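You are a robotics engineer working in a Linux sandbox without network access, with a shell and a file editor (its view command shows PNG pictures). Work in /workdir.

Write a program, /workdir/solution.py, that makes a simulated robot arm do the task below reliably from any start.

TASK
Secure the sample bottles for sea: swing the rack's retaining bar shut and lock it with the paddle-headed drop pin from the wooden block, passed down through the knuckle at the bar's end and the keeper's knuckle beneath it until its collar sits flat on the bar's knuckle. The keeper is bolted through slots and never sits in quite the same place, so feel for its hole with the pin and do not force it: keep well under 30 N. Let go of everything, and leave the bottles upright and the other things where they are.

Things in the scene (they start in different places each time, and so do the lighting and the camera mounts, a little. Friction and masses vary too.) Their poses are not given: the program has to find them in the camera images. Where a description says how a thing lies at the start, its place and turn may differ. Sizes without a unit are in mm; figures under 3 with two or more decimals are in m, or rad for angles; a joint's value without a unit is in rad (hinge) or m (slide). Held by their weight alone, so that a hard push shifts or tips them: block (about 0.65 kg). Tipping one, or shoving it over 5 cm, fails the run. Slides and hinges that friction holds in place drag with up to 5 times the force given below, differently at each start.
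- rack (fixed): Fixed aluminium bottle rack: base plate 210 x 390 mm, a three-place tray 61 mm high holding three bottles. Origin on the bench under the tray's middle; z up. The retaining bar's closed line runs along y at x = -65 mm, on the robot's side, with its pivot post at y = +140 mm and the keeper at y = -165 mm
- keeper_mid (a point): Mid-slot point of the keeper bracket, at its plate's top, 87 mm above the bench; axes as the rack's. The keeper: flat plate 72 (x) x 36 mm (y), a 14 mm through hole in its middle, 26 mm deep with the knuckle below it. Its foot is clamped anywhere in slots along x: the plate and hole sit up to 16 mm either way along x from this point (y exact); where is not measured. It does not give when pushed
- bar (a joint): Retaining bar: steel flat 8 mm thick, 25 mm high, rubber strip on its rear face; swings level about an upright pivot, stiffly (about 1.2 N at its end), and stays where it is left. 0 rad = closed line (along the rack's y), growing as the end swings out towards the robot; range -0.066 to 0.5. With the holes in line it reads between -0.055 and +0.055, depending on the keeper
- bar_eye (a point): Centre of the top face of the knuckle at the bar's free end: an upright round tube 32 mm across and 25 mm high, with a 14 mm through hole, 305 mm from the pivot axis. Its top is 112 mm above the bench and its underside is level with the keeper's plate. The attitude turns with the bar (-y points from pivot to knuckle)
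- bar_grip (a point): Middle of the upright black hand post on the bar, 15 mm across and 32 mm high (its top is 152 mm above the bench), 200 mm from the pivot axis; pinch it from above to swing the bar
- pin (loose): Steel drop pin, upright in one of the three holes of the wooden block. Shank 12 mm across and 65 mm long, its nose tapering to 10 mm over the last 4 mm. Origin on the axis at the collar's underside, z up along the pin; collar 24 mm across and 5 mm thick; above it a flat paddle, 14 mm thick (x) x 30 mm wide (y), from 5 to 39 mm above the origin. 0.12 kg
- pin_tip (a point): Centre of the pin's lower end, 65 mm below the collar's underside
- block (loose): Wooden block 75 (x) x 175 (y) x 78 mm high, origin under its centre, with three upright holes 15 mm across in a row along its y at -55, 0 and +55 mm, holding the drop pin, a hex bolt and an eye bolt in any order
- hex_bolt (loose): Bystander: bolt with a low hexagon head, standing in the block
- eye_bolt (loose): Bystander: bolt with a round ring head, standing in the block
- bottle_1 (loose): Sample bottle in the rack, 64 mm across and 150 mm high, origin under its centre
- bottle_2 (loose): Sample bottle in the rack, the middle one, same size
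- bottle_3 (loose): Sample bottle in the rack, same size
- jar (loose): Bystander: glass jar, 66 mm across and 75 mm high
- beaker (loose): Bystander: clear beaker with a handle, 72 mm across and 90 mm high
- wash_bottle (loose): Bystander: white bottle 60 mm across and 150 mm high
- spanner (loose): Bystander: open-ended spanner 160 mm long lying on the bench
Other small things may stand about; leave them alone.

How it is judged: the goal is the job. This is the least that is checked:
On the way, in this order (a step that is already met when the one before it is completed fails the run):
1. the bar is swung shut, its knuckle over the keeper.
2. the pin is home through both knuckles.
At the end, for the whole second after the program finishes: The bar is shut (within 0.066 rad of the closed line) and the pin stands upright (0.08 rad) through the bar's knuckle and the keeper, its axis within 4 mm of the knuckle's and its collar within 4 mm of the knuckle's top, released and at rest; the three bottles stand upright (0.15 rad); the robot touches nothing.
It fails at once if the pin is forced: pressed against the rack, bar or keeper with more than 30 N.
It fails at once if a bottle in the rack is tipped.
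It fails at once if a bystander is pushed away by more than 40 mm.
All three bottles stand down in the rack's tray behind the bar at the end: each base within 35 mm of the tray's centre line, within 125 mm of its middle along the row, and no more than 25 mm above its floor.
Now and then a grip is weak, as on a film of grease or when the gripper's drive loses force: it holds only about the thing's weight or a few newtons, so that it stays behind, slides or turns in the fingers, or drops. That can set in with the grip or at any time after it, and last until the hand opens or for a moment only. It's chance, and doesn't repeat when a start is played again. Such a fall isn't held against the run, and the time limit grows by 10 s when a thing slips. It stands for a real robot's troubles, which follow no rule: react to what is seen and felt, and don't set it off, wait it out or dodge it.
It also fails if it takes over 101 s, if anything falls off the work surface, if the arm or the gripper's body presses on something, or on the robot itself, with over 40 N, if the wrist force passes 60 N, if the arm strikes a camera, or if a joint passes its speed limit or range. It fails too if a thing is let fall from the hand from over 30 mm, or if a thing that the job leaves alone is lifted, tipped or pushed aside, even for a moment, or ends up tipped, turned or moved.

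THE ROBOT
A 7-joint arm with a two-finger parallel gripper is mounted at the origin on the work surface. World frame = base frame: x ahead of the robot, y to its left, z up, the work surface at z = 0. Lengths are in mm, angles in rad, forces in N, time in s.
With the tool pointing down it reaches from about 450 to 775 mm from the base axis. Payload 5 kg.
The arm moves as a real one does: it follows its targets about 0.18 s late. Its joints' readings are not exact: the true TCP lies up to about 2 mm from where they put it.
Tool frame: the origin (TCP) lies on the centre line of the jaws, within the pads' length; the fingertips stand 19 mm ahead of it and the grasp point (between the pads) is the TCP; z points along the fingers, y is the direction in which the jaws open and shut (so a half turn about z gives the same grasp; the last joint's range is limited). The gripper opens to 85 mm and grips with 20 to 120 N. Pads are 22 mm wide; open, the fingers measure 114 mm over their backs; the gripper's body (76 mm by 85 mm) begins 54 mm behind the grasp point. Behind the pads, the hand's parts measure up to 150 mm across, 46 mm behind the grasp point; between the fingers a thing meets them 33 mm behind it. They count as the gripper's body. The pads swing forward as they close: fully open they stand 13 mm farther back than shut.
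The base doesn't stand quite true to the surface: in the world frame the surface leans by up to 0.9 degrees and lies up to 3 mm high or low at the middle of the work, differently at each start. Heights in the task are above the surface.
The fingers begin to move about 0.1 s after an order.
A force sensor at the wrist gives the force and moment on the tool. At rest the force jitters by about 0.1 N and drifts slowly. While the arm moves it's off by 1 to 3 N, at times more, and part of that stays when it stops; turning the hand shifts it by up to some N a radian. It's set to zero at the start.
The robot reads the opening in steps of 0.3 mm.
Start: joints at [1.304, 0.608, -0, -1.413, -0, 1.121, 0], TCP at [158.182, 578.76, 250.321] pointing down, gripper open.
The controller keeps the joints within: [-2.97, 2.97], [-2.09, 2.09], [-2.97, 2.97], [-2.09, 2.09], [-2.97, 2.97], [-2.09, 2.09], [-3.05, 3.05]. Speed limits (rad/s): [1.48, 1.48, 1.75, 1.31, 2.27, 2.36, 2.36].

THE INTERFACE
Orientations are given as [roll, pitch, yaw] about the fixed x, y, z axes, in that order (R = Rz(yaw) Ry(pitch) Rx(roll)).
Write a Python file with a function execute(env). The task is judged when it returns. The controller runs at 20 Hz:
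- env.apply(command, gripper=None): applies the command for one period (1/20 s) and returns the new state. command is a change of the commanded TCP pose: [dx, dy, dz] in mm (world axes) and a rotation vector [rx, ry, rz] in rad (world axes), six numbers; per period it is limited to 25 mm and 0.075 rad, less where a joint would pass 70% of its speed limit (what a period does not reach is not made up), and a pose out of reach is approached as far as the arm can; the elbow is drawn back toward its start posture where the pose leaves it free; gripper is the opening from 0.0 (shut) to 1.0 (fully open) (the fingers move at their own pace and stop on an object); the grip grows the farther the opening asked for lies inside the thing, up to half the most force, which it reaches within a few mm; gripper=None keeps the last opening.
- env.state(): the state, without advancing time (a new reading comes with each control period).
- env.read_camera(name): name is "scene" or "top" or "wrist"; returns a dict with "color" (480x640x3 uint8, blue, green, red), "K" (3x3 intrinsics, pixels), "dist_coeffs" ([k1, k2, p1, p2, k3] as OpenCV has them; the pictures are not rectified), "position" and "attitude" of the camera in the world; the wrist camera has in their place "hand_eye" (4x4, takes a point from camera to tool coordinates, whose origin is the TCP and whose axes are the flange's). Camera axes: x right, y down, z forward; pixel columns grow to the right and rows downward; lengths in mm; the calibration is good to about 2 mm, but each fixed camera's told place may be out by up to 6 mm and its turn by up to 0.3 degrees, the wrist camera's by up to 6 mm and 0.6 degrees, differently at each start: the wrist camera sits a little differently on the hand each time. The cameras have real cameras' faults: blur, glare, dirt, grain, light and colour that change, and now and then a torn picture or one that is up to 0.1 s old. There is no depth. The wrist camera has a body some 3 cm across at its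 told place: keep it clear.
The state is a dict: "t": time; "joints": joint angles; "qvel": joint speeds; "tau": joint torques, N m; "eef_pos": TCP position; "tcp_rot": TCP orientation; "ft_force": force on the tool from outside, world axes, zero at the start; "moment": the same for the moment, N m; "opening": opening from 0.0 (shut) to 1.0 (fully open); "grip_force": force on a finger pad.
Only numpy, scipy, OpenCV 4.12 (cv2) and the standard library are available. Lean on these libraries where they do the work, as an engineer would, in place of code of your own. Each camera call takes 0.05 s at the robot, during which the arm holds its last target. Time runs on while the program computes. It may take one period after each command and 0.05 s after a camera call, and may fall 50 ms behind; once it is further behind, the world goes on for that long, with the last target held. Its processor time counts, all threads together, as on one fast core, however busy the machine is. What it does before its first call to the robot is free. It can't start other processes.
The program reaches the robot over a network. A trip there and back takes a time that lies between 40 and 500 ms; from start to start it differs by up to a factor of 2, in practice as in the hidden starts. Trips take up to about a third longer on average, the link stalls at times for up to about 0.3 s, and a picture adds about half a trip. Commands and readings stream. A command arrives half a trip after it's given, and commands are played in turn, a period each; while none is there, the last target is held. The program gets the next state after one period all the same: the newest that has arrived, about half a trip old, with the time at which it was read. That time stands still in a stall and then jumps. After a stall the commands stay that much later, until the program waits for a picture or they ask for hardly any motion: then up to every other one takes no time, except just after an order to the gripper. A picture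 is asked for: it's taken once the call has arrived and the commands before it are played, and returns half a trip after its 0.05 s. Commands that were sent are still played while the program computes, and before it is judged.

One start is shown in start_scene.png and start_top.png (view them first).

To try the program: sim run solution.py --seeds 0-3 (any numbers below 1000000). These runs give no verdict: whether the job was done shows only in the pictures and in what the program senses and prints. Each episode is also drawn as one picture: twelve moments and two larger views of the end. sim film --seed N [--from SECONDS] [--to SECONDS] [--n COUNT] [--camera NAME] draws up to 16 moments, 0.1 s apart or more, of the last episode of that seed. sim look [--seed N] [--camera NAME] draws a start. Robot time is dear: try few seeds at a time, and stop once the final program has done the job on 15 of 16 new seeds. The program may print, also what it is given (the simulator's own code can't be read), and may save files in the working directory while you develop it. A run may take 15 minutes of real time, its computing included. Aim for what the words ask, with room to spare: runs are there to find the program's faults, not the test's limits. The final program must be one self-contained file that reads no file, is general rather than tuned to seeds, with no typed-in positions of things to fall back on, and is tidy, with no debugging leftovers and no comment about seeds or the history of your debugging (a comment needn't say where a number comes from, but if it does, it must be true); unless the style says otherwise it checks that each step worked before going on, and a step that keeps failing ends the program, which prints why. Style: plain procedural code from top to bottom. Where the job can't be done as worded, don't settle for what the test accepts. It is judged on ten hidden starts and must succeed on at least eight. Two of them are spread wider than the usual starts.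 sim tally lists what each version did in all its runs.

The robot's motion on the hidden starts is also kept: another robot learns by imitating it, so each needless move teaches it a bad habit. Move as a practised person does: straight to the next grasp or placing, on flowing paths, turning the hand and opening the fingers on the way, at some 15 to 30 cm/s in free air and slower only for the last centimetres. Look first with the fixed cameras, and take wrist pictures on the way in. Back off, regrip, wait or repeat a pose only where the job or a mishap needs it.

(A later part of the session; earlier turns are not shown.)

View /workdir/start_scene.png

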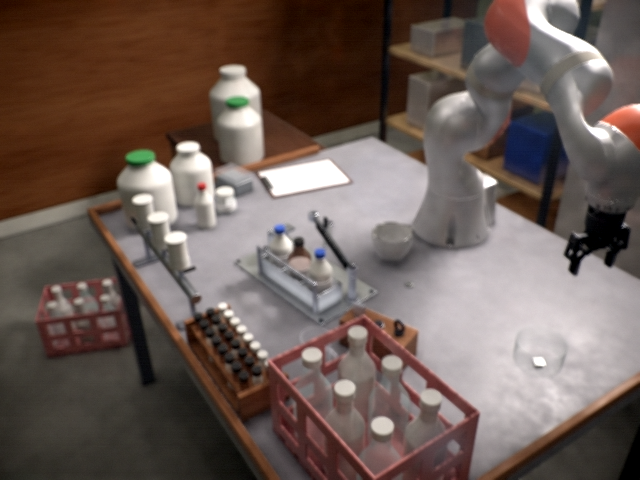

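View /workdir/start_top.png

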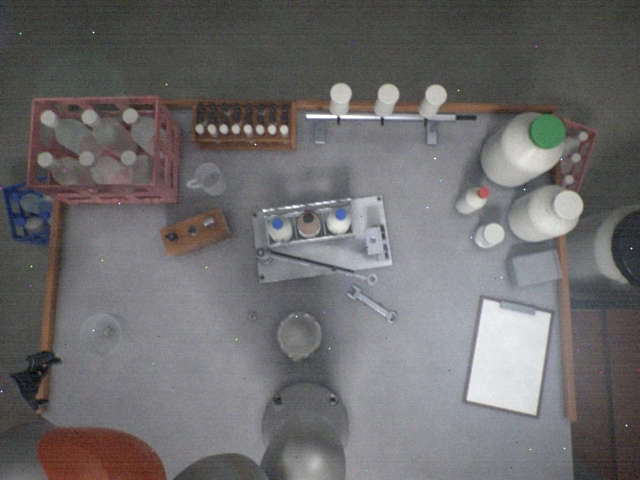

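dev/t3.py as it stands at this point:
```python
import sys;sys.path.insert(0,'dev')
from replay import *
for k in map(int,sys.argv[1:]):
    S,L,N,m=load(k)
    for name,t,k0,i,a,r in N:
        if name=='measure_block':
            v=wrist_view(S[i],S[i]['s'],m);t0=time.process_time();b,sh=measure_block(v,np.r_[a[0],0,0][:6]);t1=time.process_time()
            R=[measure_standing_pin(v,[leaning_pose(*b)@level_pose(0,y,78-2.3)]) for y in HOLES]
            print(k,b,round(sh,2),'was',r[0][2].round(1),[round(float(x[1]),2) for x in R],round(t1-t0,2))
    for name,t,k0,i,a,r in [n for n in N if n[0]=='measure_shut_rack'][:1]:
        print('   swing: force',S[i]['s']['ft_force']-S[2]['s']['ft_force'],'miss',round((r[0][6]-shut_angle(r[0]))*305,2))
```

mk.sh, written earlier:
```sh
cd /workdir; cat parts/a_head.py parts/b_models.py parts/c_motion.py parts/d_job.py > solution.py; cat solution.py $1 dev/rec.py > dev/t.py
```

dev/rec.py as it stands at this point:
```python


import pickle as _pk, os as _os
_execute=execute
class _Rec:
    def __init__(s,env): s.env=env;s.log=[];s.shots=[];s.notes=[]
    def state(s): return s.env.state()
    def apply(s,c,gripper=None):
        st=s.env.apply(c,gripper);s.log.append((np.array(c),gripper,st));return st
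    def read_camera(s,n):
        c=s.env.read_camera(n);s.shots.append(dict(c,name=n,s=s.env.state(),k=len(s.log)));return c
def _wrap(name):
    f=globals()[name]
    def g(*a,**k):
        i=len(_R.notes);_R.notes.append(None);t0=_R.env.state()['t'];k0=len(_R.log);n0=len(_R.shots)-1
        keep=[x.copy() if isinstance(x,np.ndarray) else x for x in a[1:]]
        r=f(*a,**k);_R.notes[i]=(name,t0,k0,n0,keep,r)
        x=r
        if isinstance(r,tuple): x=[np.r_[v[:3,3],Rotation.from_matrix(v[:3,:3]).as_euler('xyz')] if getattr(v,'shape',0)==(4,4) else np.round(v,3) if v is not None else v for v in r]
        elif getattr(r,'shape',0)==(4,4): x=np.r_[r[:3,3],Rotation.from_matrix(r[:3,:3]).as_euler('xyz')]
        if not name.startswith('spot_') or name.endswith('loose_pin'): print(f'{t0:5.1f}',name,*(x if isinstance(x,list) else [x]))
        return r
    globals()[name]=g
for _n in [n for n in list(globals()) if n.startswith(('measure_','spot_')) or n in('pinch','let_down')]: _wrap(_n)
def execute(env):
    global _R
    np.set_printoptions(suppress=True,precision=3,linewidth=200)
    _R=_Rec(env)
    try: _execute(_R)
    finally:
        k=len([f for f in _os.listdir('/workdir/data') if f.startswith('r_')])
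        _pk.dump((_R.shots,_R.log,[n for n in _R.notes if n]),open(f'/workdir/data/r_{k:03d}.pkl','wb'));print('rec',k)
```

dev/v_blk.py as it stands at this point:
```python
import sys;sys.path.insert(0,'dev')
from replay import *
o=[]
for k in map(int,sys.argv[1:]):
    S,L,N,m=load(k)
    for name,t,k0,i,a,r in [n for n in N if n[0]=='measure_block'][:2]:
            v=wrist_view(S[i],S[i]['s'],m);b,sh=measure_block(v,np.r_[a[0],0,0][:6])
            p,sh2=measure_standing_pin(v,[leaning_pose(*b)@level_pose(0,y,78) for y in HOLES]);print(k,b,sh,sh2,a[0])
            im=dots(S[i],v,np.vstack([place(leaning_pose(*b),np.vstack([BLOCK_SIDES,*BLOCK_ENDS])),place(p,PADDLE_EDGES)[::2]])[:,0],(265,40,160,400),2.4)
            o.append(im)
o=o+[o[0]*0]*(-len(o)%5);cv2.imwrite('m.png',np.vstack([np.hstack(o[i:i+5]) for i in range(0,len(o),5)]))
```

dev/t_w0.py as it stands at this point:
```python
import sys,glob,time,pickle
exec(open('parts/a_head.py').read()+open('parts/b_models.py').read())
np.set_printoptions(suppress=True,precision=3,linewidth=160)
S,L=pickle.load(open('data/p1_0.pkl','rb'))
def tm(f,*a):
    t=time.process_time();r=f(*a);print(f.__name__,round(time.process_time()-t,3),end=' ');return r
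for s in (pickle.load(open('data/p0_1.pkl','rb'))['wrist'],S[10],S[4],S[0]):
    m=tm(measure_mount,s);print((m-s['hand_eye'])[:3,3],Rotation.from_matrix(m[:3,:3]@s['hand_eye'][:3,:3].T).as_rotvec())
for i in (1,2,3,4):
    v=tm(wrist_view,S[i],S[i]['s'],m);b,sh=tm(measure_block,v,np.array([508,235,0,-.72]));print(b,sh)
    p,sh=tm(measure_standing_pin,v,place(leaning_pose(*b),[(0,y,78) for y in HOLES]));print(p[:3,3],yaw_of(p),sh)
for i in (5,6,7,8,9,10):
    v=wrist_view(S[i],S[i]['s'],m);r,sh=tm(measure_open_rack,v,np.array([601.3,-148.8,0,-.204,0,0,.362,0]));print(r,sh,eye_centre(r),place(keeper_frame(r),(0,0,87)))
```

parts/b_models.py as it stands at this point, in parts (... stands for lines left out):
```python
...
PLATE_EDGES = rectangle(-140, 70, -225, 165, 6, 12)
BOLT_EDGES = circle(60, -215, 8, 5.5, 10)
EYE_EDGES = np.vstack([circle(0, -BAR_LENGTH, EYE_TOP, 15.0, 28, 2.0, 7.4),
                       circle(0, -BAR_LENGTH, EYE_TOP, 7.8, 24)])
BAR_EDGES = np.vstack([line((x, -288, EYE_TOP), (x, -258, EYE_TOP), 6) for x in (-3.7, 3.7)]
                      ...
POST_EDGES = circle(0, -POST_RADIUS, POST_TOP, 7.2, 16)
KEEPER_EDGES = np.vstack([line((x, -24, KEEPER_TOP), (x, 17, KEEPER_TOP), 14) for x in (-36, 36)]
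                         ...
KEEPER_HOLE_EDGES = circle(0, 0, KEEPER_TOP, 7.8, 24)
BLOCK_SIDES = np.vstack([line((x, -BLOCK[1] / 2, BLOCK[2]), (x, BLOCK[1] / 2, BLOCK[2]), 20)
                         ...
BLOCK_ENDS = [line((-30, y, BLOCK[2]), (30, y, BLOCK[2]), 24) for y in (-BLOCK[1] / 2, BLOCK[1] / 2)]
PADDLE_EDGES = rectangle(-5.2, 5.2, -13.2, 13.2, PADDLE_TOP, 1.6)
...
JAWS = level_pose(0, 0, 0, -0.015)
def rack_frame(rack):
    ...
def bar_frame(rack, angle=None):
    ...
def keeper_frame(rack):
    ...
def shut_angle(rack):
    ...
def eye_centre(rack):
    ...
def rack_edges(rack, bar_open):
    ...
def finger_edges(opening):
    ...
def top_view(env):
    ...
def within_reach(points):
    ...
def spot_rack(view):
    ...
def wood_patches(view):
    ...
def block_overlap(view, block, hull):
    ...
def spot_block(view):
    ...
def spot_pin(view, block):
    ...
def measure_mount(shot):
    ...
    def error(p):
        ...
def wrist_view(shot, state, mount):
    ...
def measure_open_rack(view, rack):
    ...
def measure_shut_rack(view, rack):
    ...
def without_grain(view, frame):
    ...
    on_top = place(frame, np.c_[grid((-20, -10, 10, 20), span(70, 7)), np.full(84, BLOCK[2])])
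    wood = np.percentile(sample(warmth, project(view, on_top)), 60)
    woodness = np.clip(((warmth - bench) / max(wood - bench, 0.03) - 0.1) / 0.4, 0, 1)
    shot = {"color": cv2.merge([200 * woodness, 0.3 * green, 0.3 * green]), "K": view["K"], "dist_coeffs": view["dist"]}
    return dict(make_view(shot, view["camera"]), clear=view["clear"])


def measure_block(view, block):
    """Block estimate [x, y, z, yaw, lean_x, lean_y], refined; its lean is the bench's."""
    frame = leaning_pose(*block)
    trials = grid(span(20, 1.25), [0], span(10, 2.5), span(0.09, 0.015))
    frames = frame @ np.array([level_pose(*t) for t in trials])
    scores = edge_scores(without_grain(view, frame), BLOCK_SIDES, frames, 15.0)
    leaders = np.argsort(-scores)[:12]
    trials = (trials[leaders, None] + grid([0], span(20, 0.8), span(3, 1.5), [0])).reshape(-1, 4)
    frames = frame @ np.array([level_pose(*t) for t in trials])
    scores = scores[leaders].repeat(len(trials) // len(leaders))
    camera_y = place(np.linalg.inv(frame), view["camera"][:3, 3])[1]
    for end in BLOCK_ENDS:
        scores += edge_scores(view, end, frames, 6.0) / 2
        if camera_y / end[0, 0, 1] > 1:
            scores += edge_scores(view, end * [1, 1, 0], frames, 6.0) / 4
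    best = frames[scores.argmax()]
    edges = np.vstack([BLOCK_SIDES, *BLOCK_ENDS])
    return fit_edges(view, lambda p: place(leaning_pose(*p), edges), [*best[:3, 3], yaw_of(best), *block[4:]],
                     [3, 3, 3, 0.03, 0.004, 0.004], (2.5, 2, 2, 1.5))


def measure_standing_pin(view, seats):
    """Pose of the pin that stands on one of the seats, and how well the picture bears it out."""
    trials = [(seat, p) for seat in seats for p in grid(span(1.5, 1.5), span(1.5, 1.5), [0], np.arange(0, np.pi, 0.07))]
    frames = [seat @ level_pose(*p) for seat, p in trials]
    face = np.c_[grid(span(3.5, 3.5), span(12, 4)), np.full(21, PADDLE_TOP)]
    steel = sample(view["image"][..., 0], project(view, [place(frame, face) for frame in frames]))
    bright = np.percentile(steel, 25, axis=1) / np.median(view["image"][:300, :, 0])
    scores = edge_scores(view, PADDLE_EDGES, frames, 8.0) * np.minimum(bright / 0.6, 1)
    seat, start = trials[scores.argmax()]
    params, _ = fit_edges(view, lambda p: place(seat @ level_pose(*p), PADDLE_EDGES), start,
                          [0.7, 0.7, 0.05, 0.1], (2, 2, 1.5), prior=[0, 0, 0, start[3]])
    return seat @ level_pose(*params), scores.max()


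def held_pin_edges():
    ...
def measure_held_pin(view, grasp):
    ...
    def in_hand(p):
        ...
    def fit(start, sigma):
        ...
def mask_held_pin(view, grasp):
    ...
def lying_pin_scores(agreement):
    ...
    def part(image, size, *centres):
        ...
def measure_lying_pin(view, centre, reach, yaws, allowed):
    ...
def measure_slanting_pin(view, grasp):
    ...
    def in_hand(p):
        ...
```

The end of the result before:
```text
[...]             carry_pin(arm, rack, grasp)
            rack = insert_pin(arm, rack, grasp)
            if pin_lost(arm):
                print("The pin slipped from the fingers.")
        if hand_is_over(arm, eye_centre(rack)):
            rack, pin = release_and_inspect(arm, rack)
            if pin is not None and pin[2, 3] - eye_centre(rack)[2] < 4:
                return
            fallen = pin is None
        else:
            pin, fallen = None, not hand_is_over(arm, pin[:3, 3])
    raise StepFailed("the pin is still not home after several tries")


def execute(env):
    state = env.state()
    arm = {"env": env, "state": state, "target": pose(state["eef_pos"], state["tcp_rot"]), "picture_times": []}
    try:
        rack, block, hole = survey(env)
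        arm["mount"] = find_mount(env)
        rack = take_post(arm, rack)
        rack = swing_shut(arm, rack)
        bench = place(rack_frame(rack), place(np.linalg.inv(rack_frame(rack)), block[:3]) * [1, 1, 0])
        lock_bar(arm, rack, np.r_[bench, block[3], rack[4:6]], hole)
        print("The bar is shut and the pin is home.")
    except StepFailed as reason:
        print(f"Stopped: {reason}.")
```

```bash
cd /workdir && sed -i 's/for x in a\[1:\]\]/for x in a[1:] if not callable(x)]/' dev/rec.py && ls -la data/r_02[6-9]* data/r_03*; python3 dev/t3.py $(seq 0 28) 2>&1 | grep -v swing; python3 dev/v_blk.py 26 3 27 28 25; ls pics | tail -8
```

View /workdir/m.png

```text
-rw-r--r-- 1 agent agent 15203261 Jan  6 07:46 data/r_026.pkl
-rw-r--r-- 1 agent agent  8694361 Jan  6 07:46 data/r_027.pkl
-rw-r--r-- 1 agent agent  8568542 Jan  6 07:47 data/r_028.pkl
-rw-r--r-- 1 agent agent  7641843 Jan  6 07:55 data/r_029.pkl
-rw-r--r-- 1 agent agent  8498808 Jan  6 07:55 data/r_030.pkl
-rw-r--r-- 1 agent agent 15480956 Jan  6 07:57 data/r_031.pkl
-rw-r--r-- 1 agent agent 16337949 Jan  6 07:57 data/r_032.pkl
0 [506.706 409.906   3.413   0.453   0.001   0.001] 0.86 was 2.5 [0.75, 0.15, 0.42] 0.32
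1 [413.085 203.985  -5.502  -0.566   0.     -0.   ] 0.93 was -5.8 [0.22, 0.68, 0.16] 0.28
2 [439.184 413.687  -1.778  -0.192   0.001  -0.   ] 0.85 was -3.1 [0.72, 0.23, 0.43] 0.27
3 [389.049 328.64    6.982   0.16   -0.     -0.   ] 0.68 was -3.6 [0.78, 0.28, 0.06] 0.26
4 [542.802 197.932   2.078  -0.634  -0.      0.001] 0.79 was -2.0 [0.31, 0.15, 0.78] 0.26
5 [420.562 415.888   0.641   0.734   0.      0.   ] 0.81 was -4.2 [0.17, 0.15, 0.7] 0.23
6 [388.035 330.352   3.543   0.159   0.009  -0.001] 0.99 was 3.5 [0.8, 0.27, 0.19] 0.27
6 [388.077 330.311   3.484   0.159   0.009  -0.001] 0.97 was 3.7 [0.8, 0.27, 0.2] 0.29
6 [388.046 330.344   3.48    0.159   0.009  -0.001] 0.99 was 3.6 [0.8, 0.27, 0.2] 0.27
6 [387.954 330.196   3.87    0.158   0.01   -0.001] 0.99 was 3.6 [0.76, 0.23, 0.27] 0.28
6 [388.025 330.138   3.725   0.159   0.01   -0.001] 0.97 was 3.4 [0.76, 0.24, 0.27] 0.45
6 [388.006 330.171   3.821   0.158   0.01   -0.001] 0.99 was 3.6 [0.76, 0.24, 0.27] 0.23
7 [440.346 414.4    -2.437  -0.195   0.004  -0.019] 0.99 was -2.7 [0.69, 0.21, 0.12] 0.27
8 [420.561 415.952   1.148   0.734   0.002   0.005] 0.77 was 1.2 [0.1, 0.15, 0.65] 0.25
9 [542.537 198.361   2.575  -0.635   0.008   0.005] 0.75 was 2.4 [0.24, 0.09, 0.77] 0.27
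10 [388.177 330.315   3.606   0.158   0.009  -0.002] 0.96 was 3.6 [0.8, 0.27, 0.21] 0.27
11 [522.743 300.334   4.194   0.064   0.015  -0.008] 0.84 was 4.2 [0.13, 0.13, 0.69] 0.28
12 [436.276 221.115  -0.513  -0.542   0.002   0.004] 0.93 was -0.5 [0.39, 0.22, 0.78] 0.46
13 [437.787 340.698  -3.719   0.269  -0.007   0.004] 0.93 was -3.7 [0.78, 0.36, 0.12] 0.44
14 [472.672 283.392   0.739  -0.27   -0.      0.004] 0.93 was 0.7 [0.06, 0.2, 0.79] 0.23
15 [539.532 218.588  -2.482   0.421  -0.007  -0.012] 0.85 was -2.5 [0.66, 0.11, 0.15] 0.27
16 [484.846 388.422  -3.195   0.02   -0.006  -0.018] 0.92 was -3.2 [0.14, 0.71, 0.2] 0.25
17 [406.63  381.052   0.826   0.609   0.011  -0.007] 0.83 was 0.8 [0.13, 0.12, 0.63] 0.24
18 [522.69  300.348   4.205   0.064   0.015  -0.008] 0.82 was 4.2 [0.12, 0.13, 0.68] 0.22
19 [472.629 283.394   0.649  -0.27   -0.      0.005] 0.93 was 0.6 [0.05, 0.2, 0.8] 0.25
20 [539.483 218.594  -2.502   0.422  -0.007  -0.012] 0.83 was -2.5 [0.66, 0.1, 0.16] 0.26
21 [436.254 221.071  -0.599  -0.541   0.002   0.004] 0.93 was -0.6 [0.39, 0.22, 0.78] 0.27
22 [406.584 381.113   0.77    0.609   0.012  -0.007] 0.83 was 0.8 [0.13, 0.11, 0.63] 0.25
23 [388.034 330.392   3.49    0.158   0.01   -0.001] 0.99 was 3.5 [0.8, 0.27, 0.2] 0.36
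24 [522.687 300.365   4.269   0.064   0.015  -0.008] 0.83 was 4.3 [0.12, 0.13, 0.68] 0.42
24 [522.784 300.16    4.26    0.064   0.015  -0.008] 0.78 was 4.3 [0.1, 0.13, 0.69] 0.38
25 [436.276 221.061  -0.599  -0.541   0.002   0.004] 0.93 was -0.6 [0.39, 0.22, 0.78] 0.27
26 [539.471 218.613  -2.603   0.422  -0.006  -0.012] 0.85 was -2.6 [0.67, 0.11, 0.16] 0.32
26 [539.656 218.459  -2.44    0.421  -0.006  -0.012] 0.83 was -2.4 [0.1, 0.09, 0.17] 0.51
26 [540.703 214.556   2.224   0.425  -0.006  -0.012] 0.74 was 2.2 [0.1, 0.1, 0.16] 0.35
26 [540.789 214.624   2.191   0.424  -0.006  -0.012] 0.73 was 2.2 [0.11, 0.1, 0.16] 0.27
26 [540.419 218.851   4.269   0.42   -0.007  -0.012] 0.72 was 4.3 [0.14, 0.09, 0.11] 0.28
26 [540.441 218.795   4.132   0.421  -0.007  -0.012] 0.68 was 4.1 [0.15, 0.1, 0.12] 0.28
26 [540.465 218.843   4.196   0.421  -0.007  -0.012] 0.73 was 4.2 [0.14, 0.1, 0.11] 0.28
27 [472.737 283.41    0.691  -0.27   -0.      0.003] 0.91 was 0.7 [0.05, 0.19, 0.8] 0.25
27 [472.795 283.031   0.521  -0.27   -0.001   0.004] 0.91 was 0.5 [0.07, 0.2, 0.79] 0.25
28 [406.587 381.071   0.736   0.609   0.011  -0.007] 0.83 was 0.7 [0.13, 0.11, 0.63] 0.25
26 [539.471 218.613  -2.603   0.422  -0.006  -0.012] 0.8472222222222222 0.6465978767181652 [536.127 226.901  -4.445   0.437  -0.006  -0.012]
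26 [539.656 218.459  -2.44    0.421  -0.006  -0.012] 0.8309859154929577 0.133535510289526 [539.471 218.613  -2.603   0.422  -0.006  -0.012]
3 [389.049 328.64    6.982   0.16   -0.     -0.   ] 0.676923076923077 0.7994997984850528 [390.548 334.612   0.      0.166]
27 [472.737 283.41    0.691  -0.27   -0.      0.003] 0.9146341463414634 0.7946137788802887 [480.046 292.352  -3.546  -0.271   0.      0.003]
27 [472.795 283.031   0.521  -0.27   -0.001   0.004] 0.9146341463414634 0.7981439305815484 [472.737 283.41    0.691  -0.27   -0.      0.003]
28 [406.587 381.071   0.736   0.609   0.011  -0.007] 0.8313253012048193 0.6164838198003803 [405.479 388.108  -2.825   0.612   0.011  -0.007]
25 [436.276 221.061  -0.599  -0.541   0.002   0.004] 0.9305555555555556 0.7944382754139333 [440.151 222.882  -2.096  -0.554   0.002   0.004]
look_3.png
look_4.png
look_5.png
look_6.png
look_7.png
look_8.png
look_9.png
part_0_14.png
```

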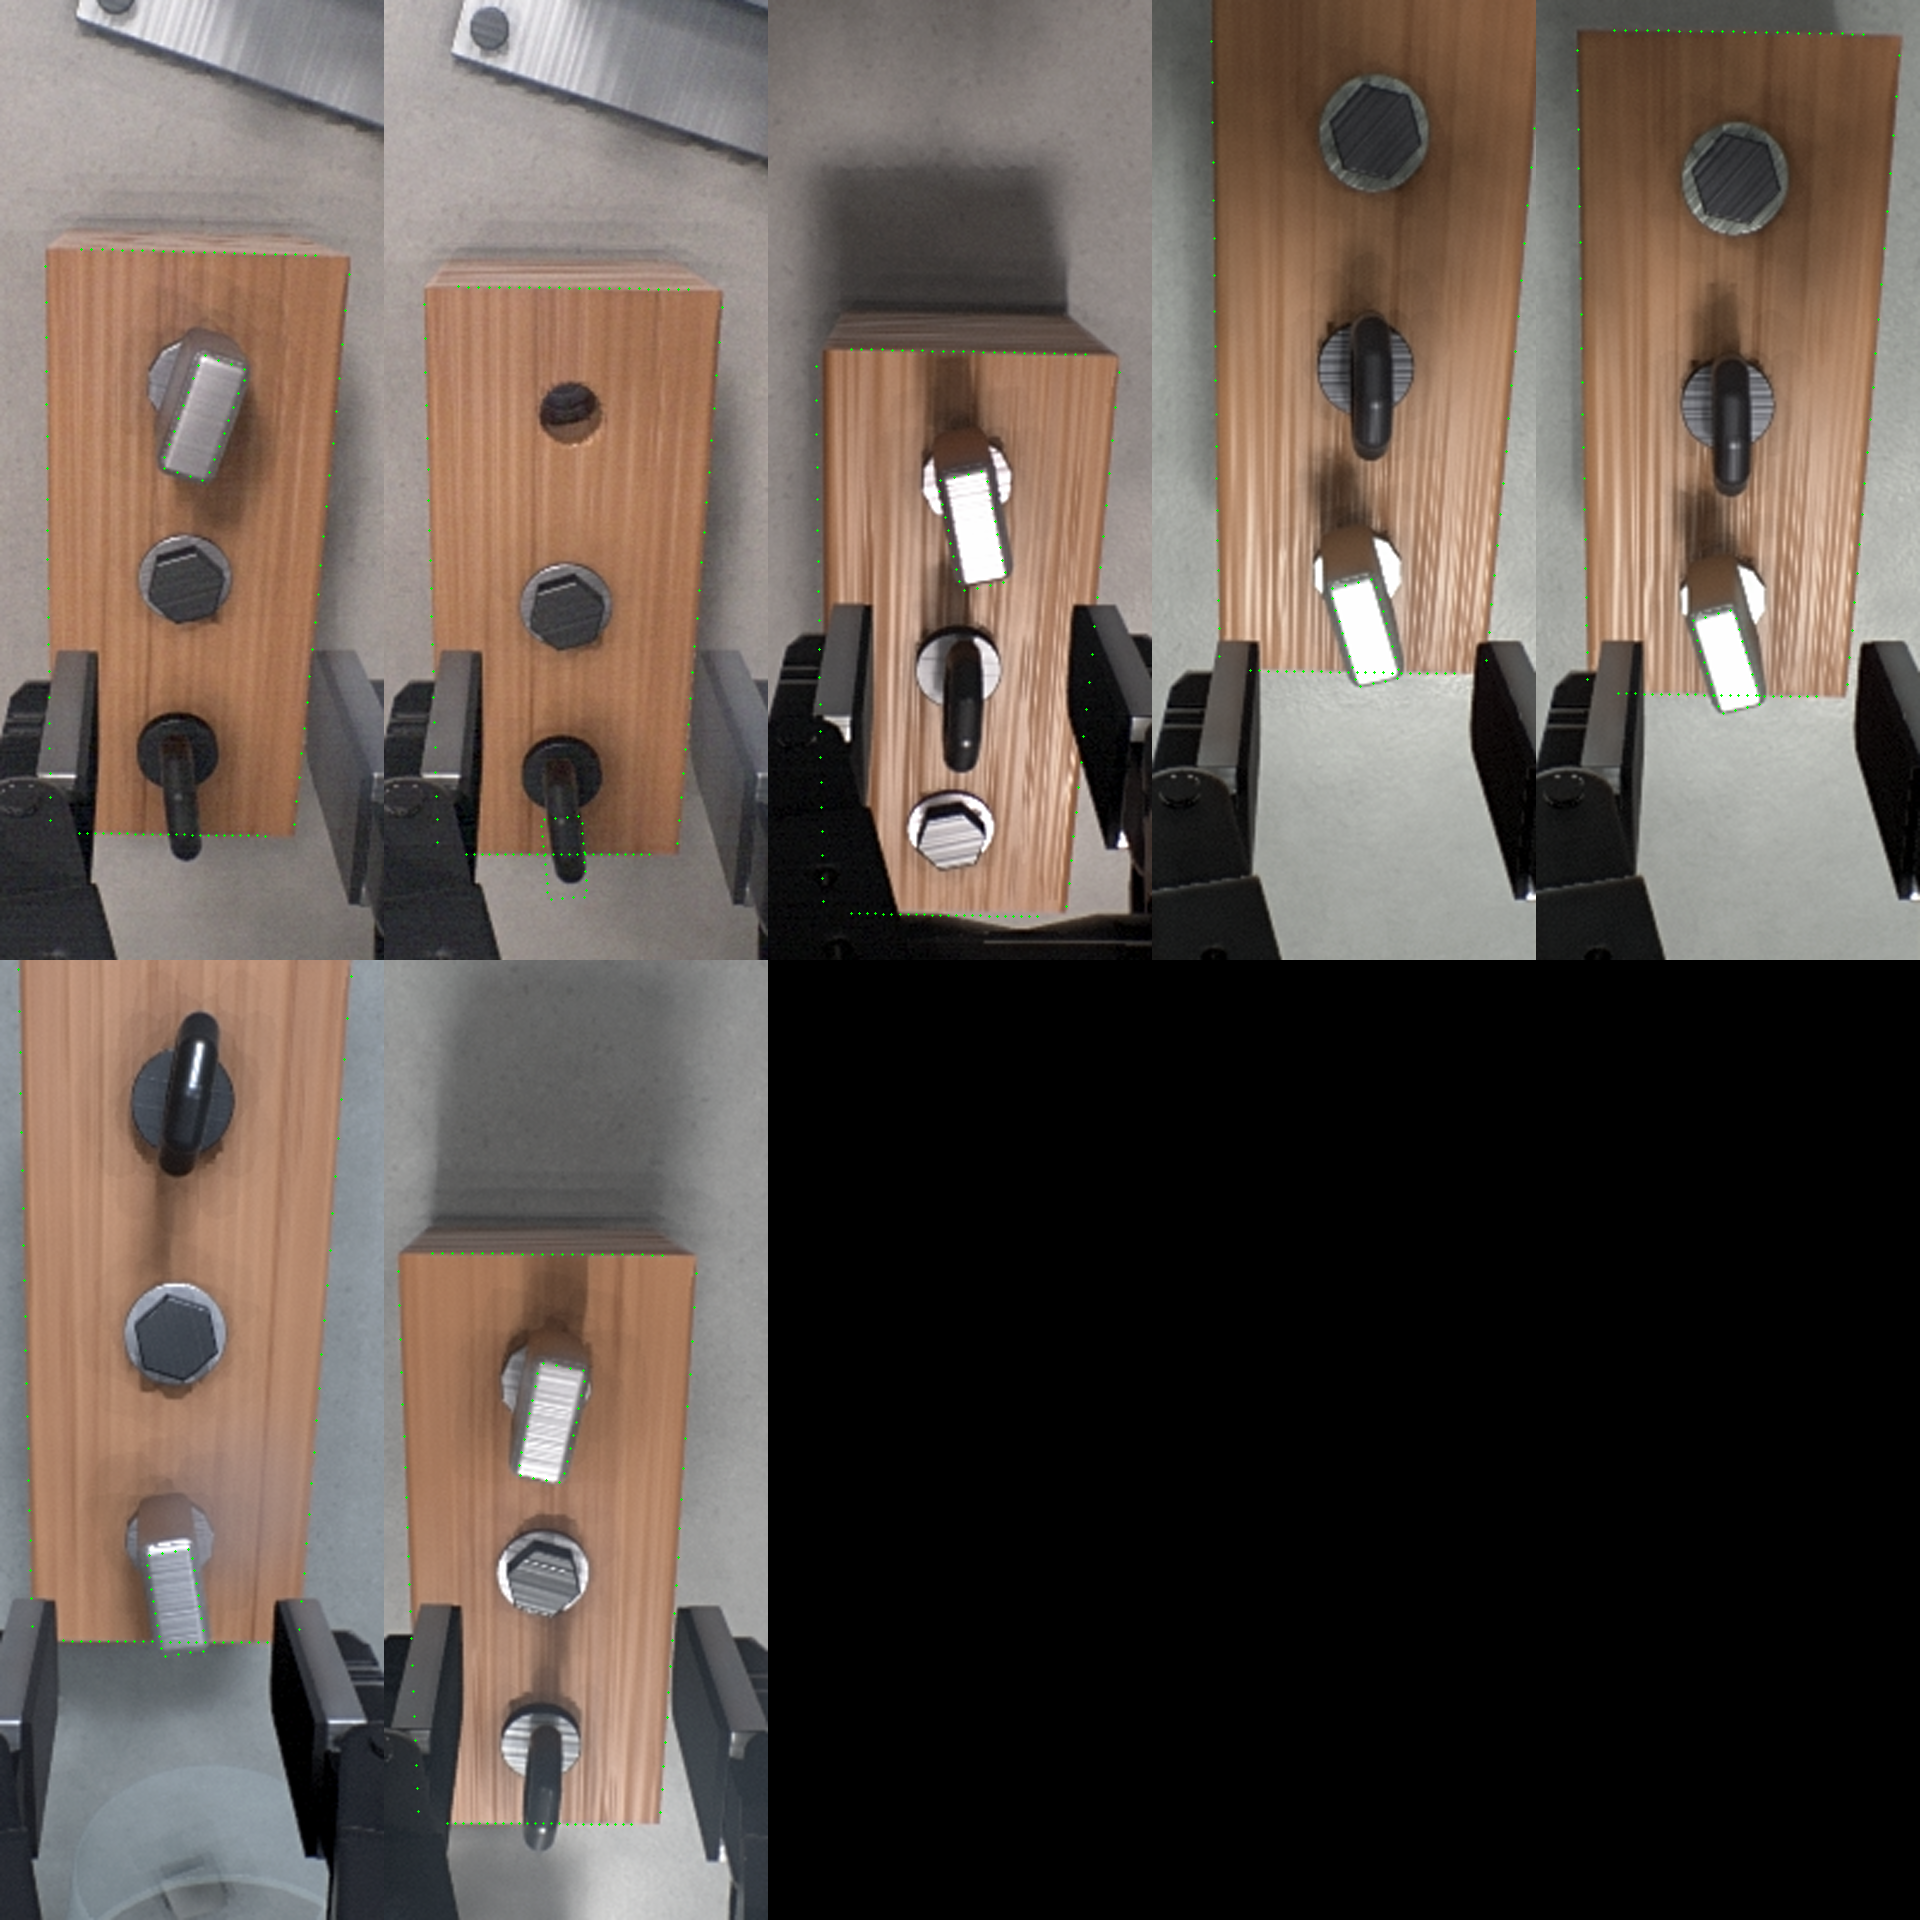

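```bash
cd /workdir && sed 's/\[:2\]:/[2:7]:/; s/(265,40,160,400)/(235,40,160,400)/' dev/v_blk.py > dev/v_blk2.py && python3 dev/v_blk2.py 26
```

View /workdir/m.png

```text
26 [540.703 214.556   2.224   0.425  -0.006  -0.012] 0.7361111111111112 0.11064803948354454 [539.471 218.613  -2.603   0.422  -0.006  -0.012]
26 [540.789 214.624   2.191   0.424  -0.006  -0.012] 0.7323943661971831 0.1089667237039475 [539.471 218.613  -2.603   0.422  -0.006  -0.012]
26 [540.419 218.851   4.269   0.42   -0.007  -0.012] 0.7162162162162162 0.14649888470518574 [539.471 218.613  -2.603   0.422  -0.006  -0.012]
26 [540.441 218.795   4.132   0.421  -0.007  -0.012] 0.6756756756756757 0.14917157549203022 [539.471 218.613  -2.603   0.422  -0.006  -0.012]
26 [540.465 218.843   4.196   0.421  -0.007  -0.012] 0.7297297297297297 0.1444857403935902 [539.471 218.613  -2.603   0.422  -0.006  -0.012]
```

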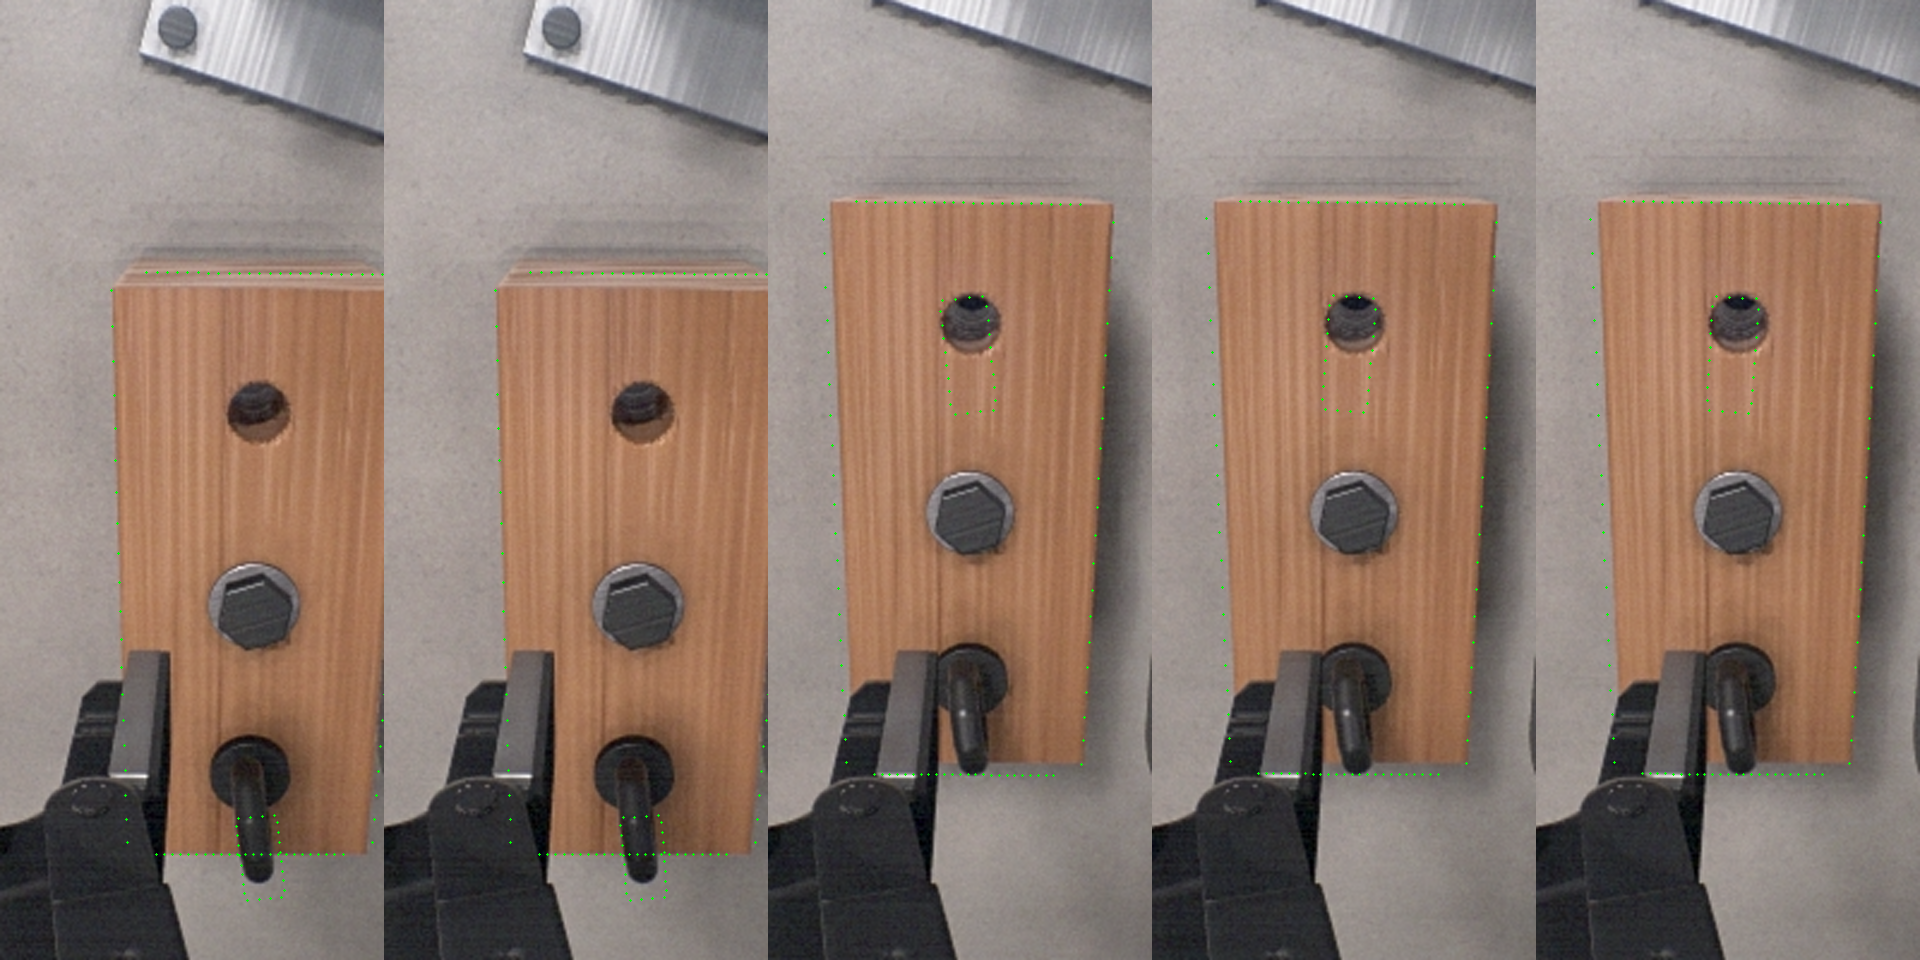

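```bash
cd /workdir && cp parts/b_models.py dev/b_models_old.py && python3 - <<'E'
s=open('parts/b_models.py').read()
i=s.index('def measure_block(');j=s.index('def measure_standing_pin')
new='''def measure_block(view, block):
    """Block estimate [x, y, z, yaw, lean_x, lean_y], refined; its lean is the bench's.

    Grain and shadows offer false edges, so it is fitted at several heights and the best fit kept.
    """
    frame = leaning_pose(*block)
    plain = without_grain(view, frame)
    camera_y = place(np.linalg.inv(frame), view["camera"][:3, 3])[1]
    feet = [end * [1, 1, 0] for end in BLOCK_ENDS if camera_y / end[0, 0, 1] > 1]
    edges = np.vstack([BLOCK_SIDES, *BLOCK_ENDS])
    sideways = np.array([level_pose(*t) for t in grid(span(20, 1.25), [0], [0], span(0.09, 0.015))])
    lengthways = np.array([level_pose(0, y, 0) for y in span(20, 0.5)])
    starts = []
    for height in span(9, 2):
        frames = raised(frame, height) @ sideways
        frames = frames[edge_scores(plain, BLOCK_SIDES[::2], frames, 15.0).argmax()] @ lengthways
        scores = edge_scores(view, edges, frames, 6.0) + sum(edge_scores(view, foot, frames, 6.0) / 8 for foot in feet)
        starts.append((scores.max(), frames[scores.argmax()]))
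    fits = [fit_edges(view, lambda p: place(leaning_pose(*p), edges), [*start[:3, 3], yaw_of(start), *block[4:]],
                      [3, 3, 3, 0.03, 0.004, 0.004], (2.5, 2, 2, 1.5))
            for _, start in sorted(starts, key=lambda item: -item[0])[:4]]
    return max(fits, key=lambda fit: edge_scores(view, edges, [leaning_pose(*fit[0])], 6.0)[0] + fit[1])


'''
open('parts/b_models.py','w').write(s[:i]+new+s[j:])
E
sh dev/mk.sh; python3 dev/t3.py $(seq 0 28) 2>&1 | grep -v swing
```

```text
0 [506.853 409.751   3.709   0.453   0.      0.   ] 0.86 was 2.5 [0.75, 0.15, 0.43] 0.17
1 [413.054 204.018  -5.533  -0.566   0.001  -0.   ] 0.93 was -5.8 [0.21, 0.67, 0.17] 0.19
2 [439.126 413.858  -1.933  -0.192   0.002  -0.001] 0.89 was -3.1 [0.72, 0.23, 0.42] 0.16
3 [388.212 329.158   4.31    0.159   0.001   0.   ] 0.79 was -3.6 [0.84, 0.32, 0.1] 0.19
4 [542.71  197.769   1.74   -0.633  -0.001   0.001] 0.79 was -2.0 [0.31, 0.15, 0.78] 0.19
5 [417.881 417.112  -4.794   0.736  -0.     -0.   ] 0.94 was -4.2 [0.11, 0.17, 0.67] 0.15
6 [388.098 330.368   3.537   0.158   0.009  -0.001] 0.99 was 3.5 [0.8, 0.27, 0.19] 0.16
6 [388.02  330.383   3.316   0.158   0.01   -0.001] 0.99 was 3.7 [0.8, 0.27, 0.2] 0.16
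6 [388.085 330.352   3.534   0.159   0.009  -0.001] 0.97 was 3.6 [0.8, 0.27, 0.2] 0.18
6 [387.957 330.196   3.91    0.158   0.01   -0.001] 0.99 was 3.6 [0.76, 0.23, 0.27] 0.14
6 [388.032 330.13    3.902   0.158   0.01   -0.001] 0.99 was 3.4 [0.76, 0.24, 0.27] 0.14
6 [388.03  330.166   3.938   0.158   0.01   -0.001] 0.99 was 3.6 [0.76, 0.24, 0.28] 0.14
7 [440.374 414.5    -2.6    -0.195   0.005  -0.019] 1.0 was -2.7 [0.69, 0.21, 0.12] 0.15
8 [420.563 415.956   1.166   0.734   0.002   0.005] 0.77 was 1.2 [0.1, 0.15, 0.65] 0.14
9 [542.441 198.254   2.244  -0.634   0.007   0.006] 0.75 was 2.4 [0.24, 0.09, 0.78] 0.15
10 [388.194 330.316   3.594   0.158   0.009  -0.002] 0.96 was 3.6 [0.8, 0.27, 0.21] 0.16
11 [522.734 300.337   4.23    0.064   0.015  -0.008] 0.84 was 4.2 [0.13, 0.13, 0.69] 0.15
12 [436.311 221.145  -0.419  -0.542   0.003   0.004] 0.93 was -0.5 [0.4, 0.22, 0.78] 0.15
13 [437.824 340.603  -3.544   0.268  -0.008   0.004] 0.93 was -3.7 [0.78, 0.36, 0.12] 0.14
14 [472.679 283.412   0.687  -0.27   -0.      0.004] 0.93 was 0.7 [0.06, 0.2, 0.79] 0.14
15 [539.431 218.635  -2.6     0.422  -0.006  -0.012] 0.85 was -2.5 [0.66, 0.11, 0.15] 0.15
16 [484.8   388.407  -3.136   0.021  -0.007  -0.018] 0.93 was -3.2 [0.13, 0.71, 0.2] 0.14
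17 [406.623 381.057   0.877   0.609   0.011  -0.007] 0.83 was 0.8 [0.13, 0.12, 0.63] 0.15
18 [522.687 300.343   4.264   0.064   0.015  -0.008] 0.84 was 4.2 [0.12, 0.13, 0.68] 0.15
19 [472.609 283.393   0.75   -0.27   -0.001   0.005] 0.93 was 0.6 [0.05, 0.2, 0.79] 0.15
20 [539.475 218.551  -2.426   0.422  -0.007  -0.012] 0.85 was -2.5 [0.66, 0.1, 0.16] 0.16
21 [436.319 221.135  -0.444  -0.542   0.002   0.004] 0.93 was -0.6 [0.39, 0.22, 0.78] 0.22
22 [406.587 381.102   0.829   0.609   0.012  -0.007] 0.83 was 0.8 [0.13, 0.1, 0.63] 0.15
23 [388.095 330.383   3.556   0.158   0.01   -0.001] 0.99 was 3.5 [0.8, 0.27, 0.2] 0.16
24 [522.685 300.371   4.274   0.064   0.015  -0.008] 0.83 was 4.3 [0.12, 0.13, 0.68] 0.15
24 [522.786 300.159   4.256   0.064   0.015  -0.008] 0.79 was 4.3 [0.1, 0.13, 0.69] 0.15
25 [436.3   221.085  -0.469  -0.542   0.002   0.004] 0.93 was -0.6 [0.39, 0.22, 0.78] 0.17
26 [539.38  218.646  -2.723   0.423  -0.006  -0.012] 0.85 was -2.6 [0.67, 0.11, 0.15] 0.16
26 [539.697 218.342  -2.211   0.421  -0.007  -0.013] 0.83 was -2.4 [0.1, 0.09, 0.17] 0.17
26 [539.688 218.385  -2.379   0.422  -0.006  -0.012] 0.87 was 2.2 [0.09, 0.09, 0.18] 0.19
26 [539.662 218.405  -2.353   0.422  -0.007  -0.012] 0.86 was 2.2 [0.1, 0.09, 0.17] 0.15
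26 [539.501 218.617  -2.389   0.421  -0.007  -0.013] 0.92 was 4.3 [0.13, 0.07, 0.15] 0.16
26 [539.582 218.529  -2.164   0.422  -0.007  -0.013] 0.92 was 4.1 [0.14, 0.06, 0.14] 0.15
26 [539.551 218.604  -2.395   0.422  -0.007  -0.013] 0.92 was 4.2 [0.13, 0.07, 0.14] 0.17
27 [472.729 283.382   0.793  -0.27   -0.001   0.003] 0.91 was 0.7 [0.05, 0.19, 0.79] 0.15
27 [472.778 283.037   0.7    -0.27   -0.001   0.004] 0.91 was 0.5 [0.07, 0.19, 0.79] 0.14
28 [406.595 381.073   0.788   0.609   0.011  -0.007] 0.83 was 0.7 [0.13, 0.11, 0.63] 0.15
```

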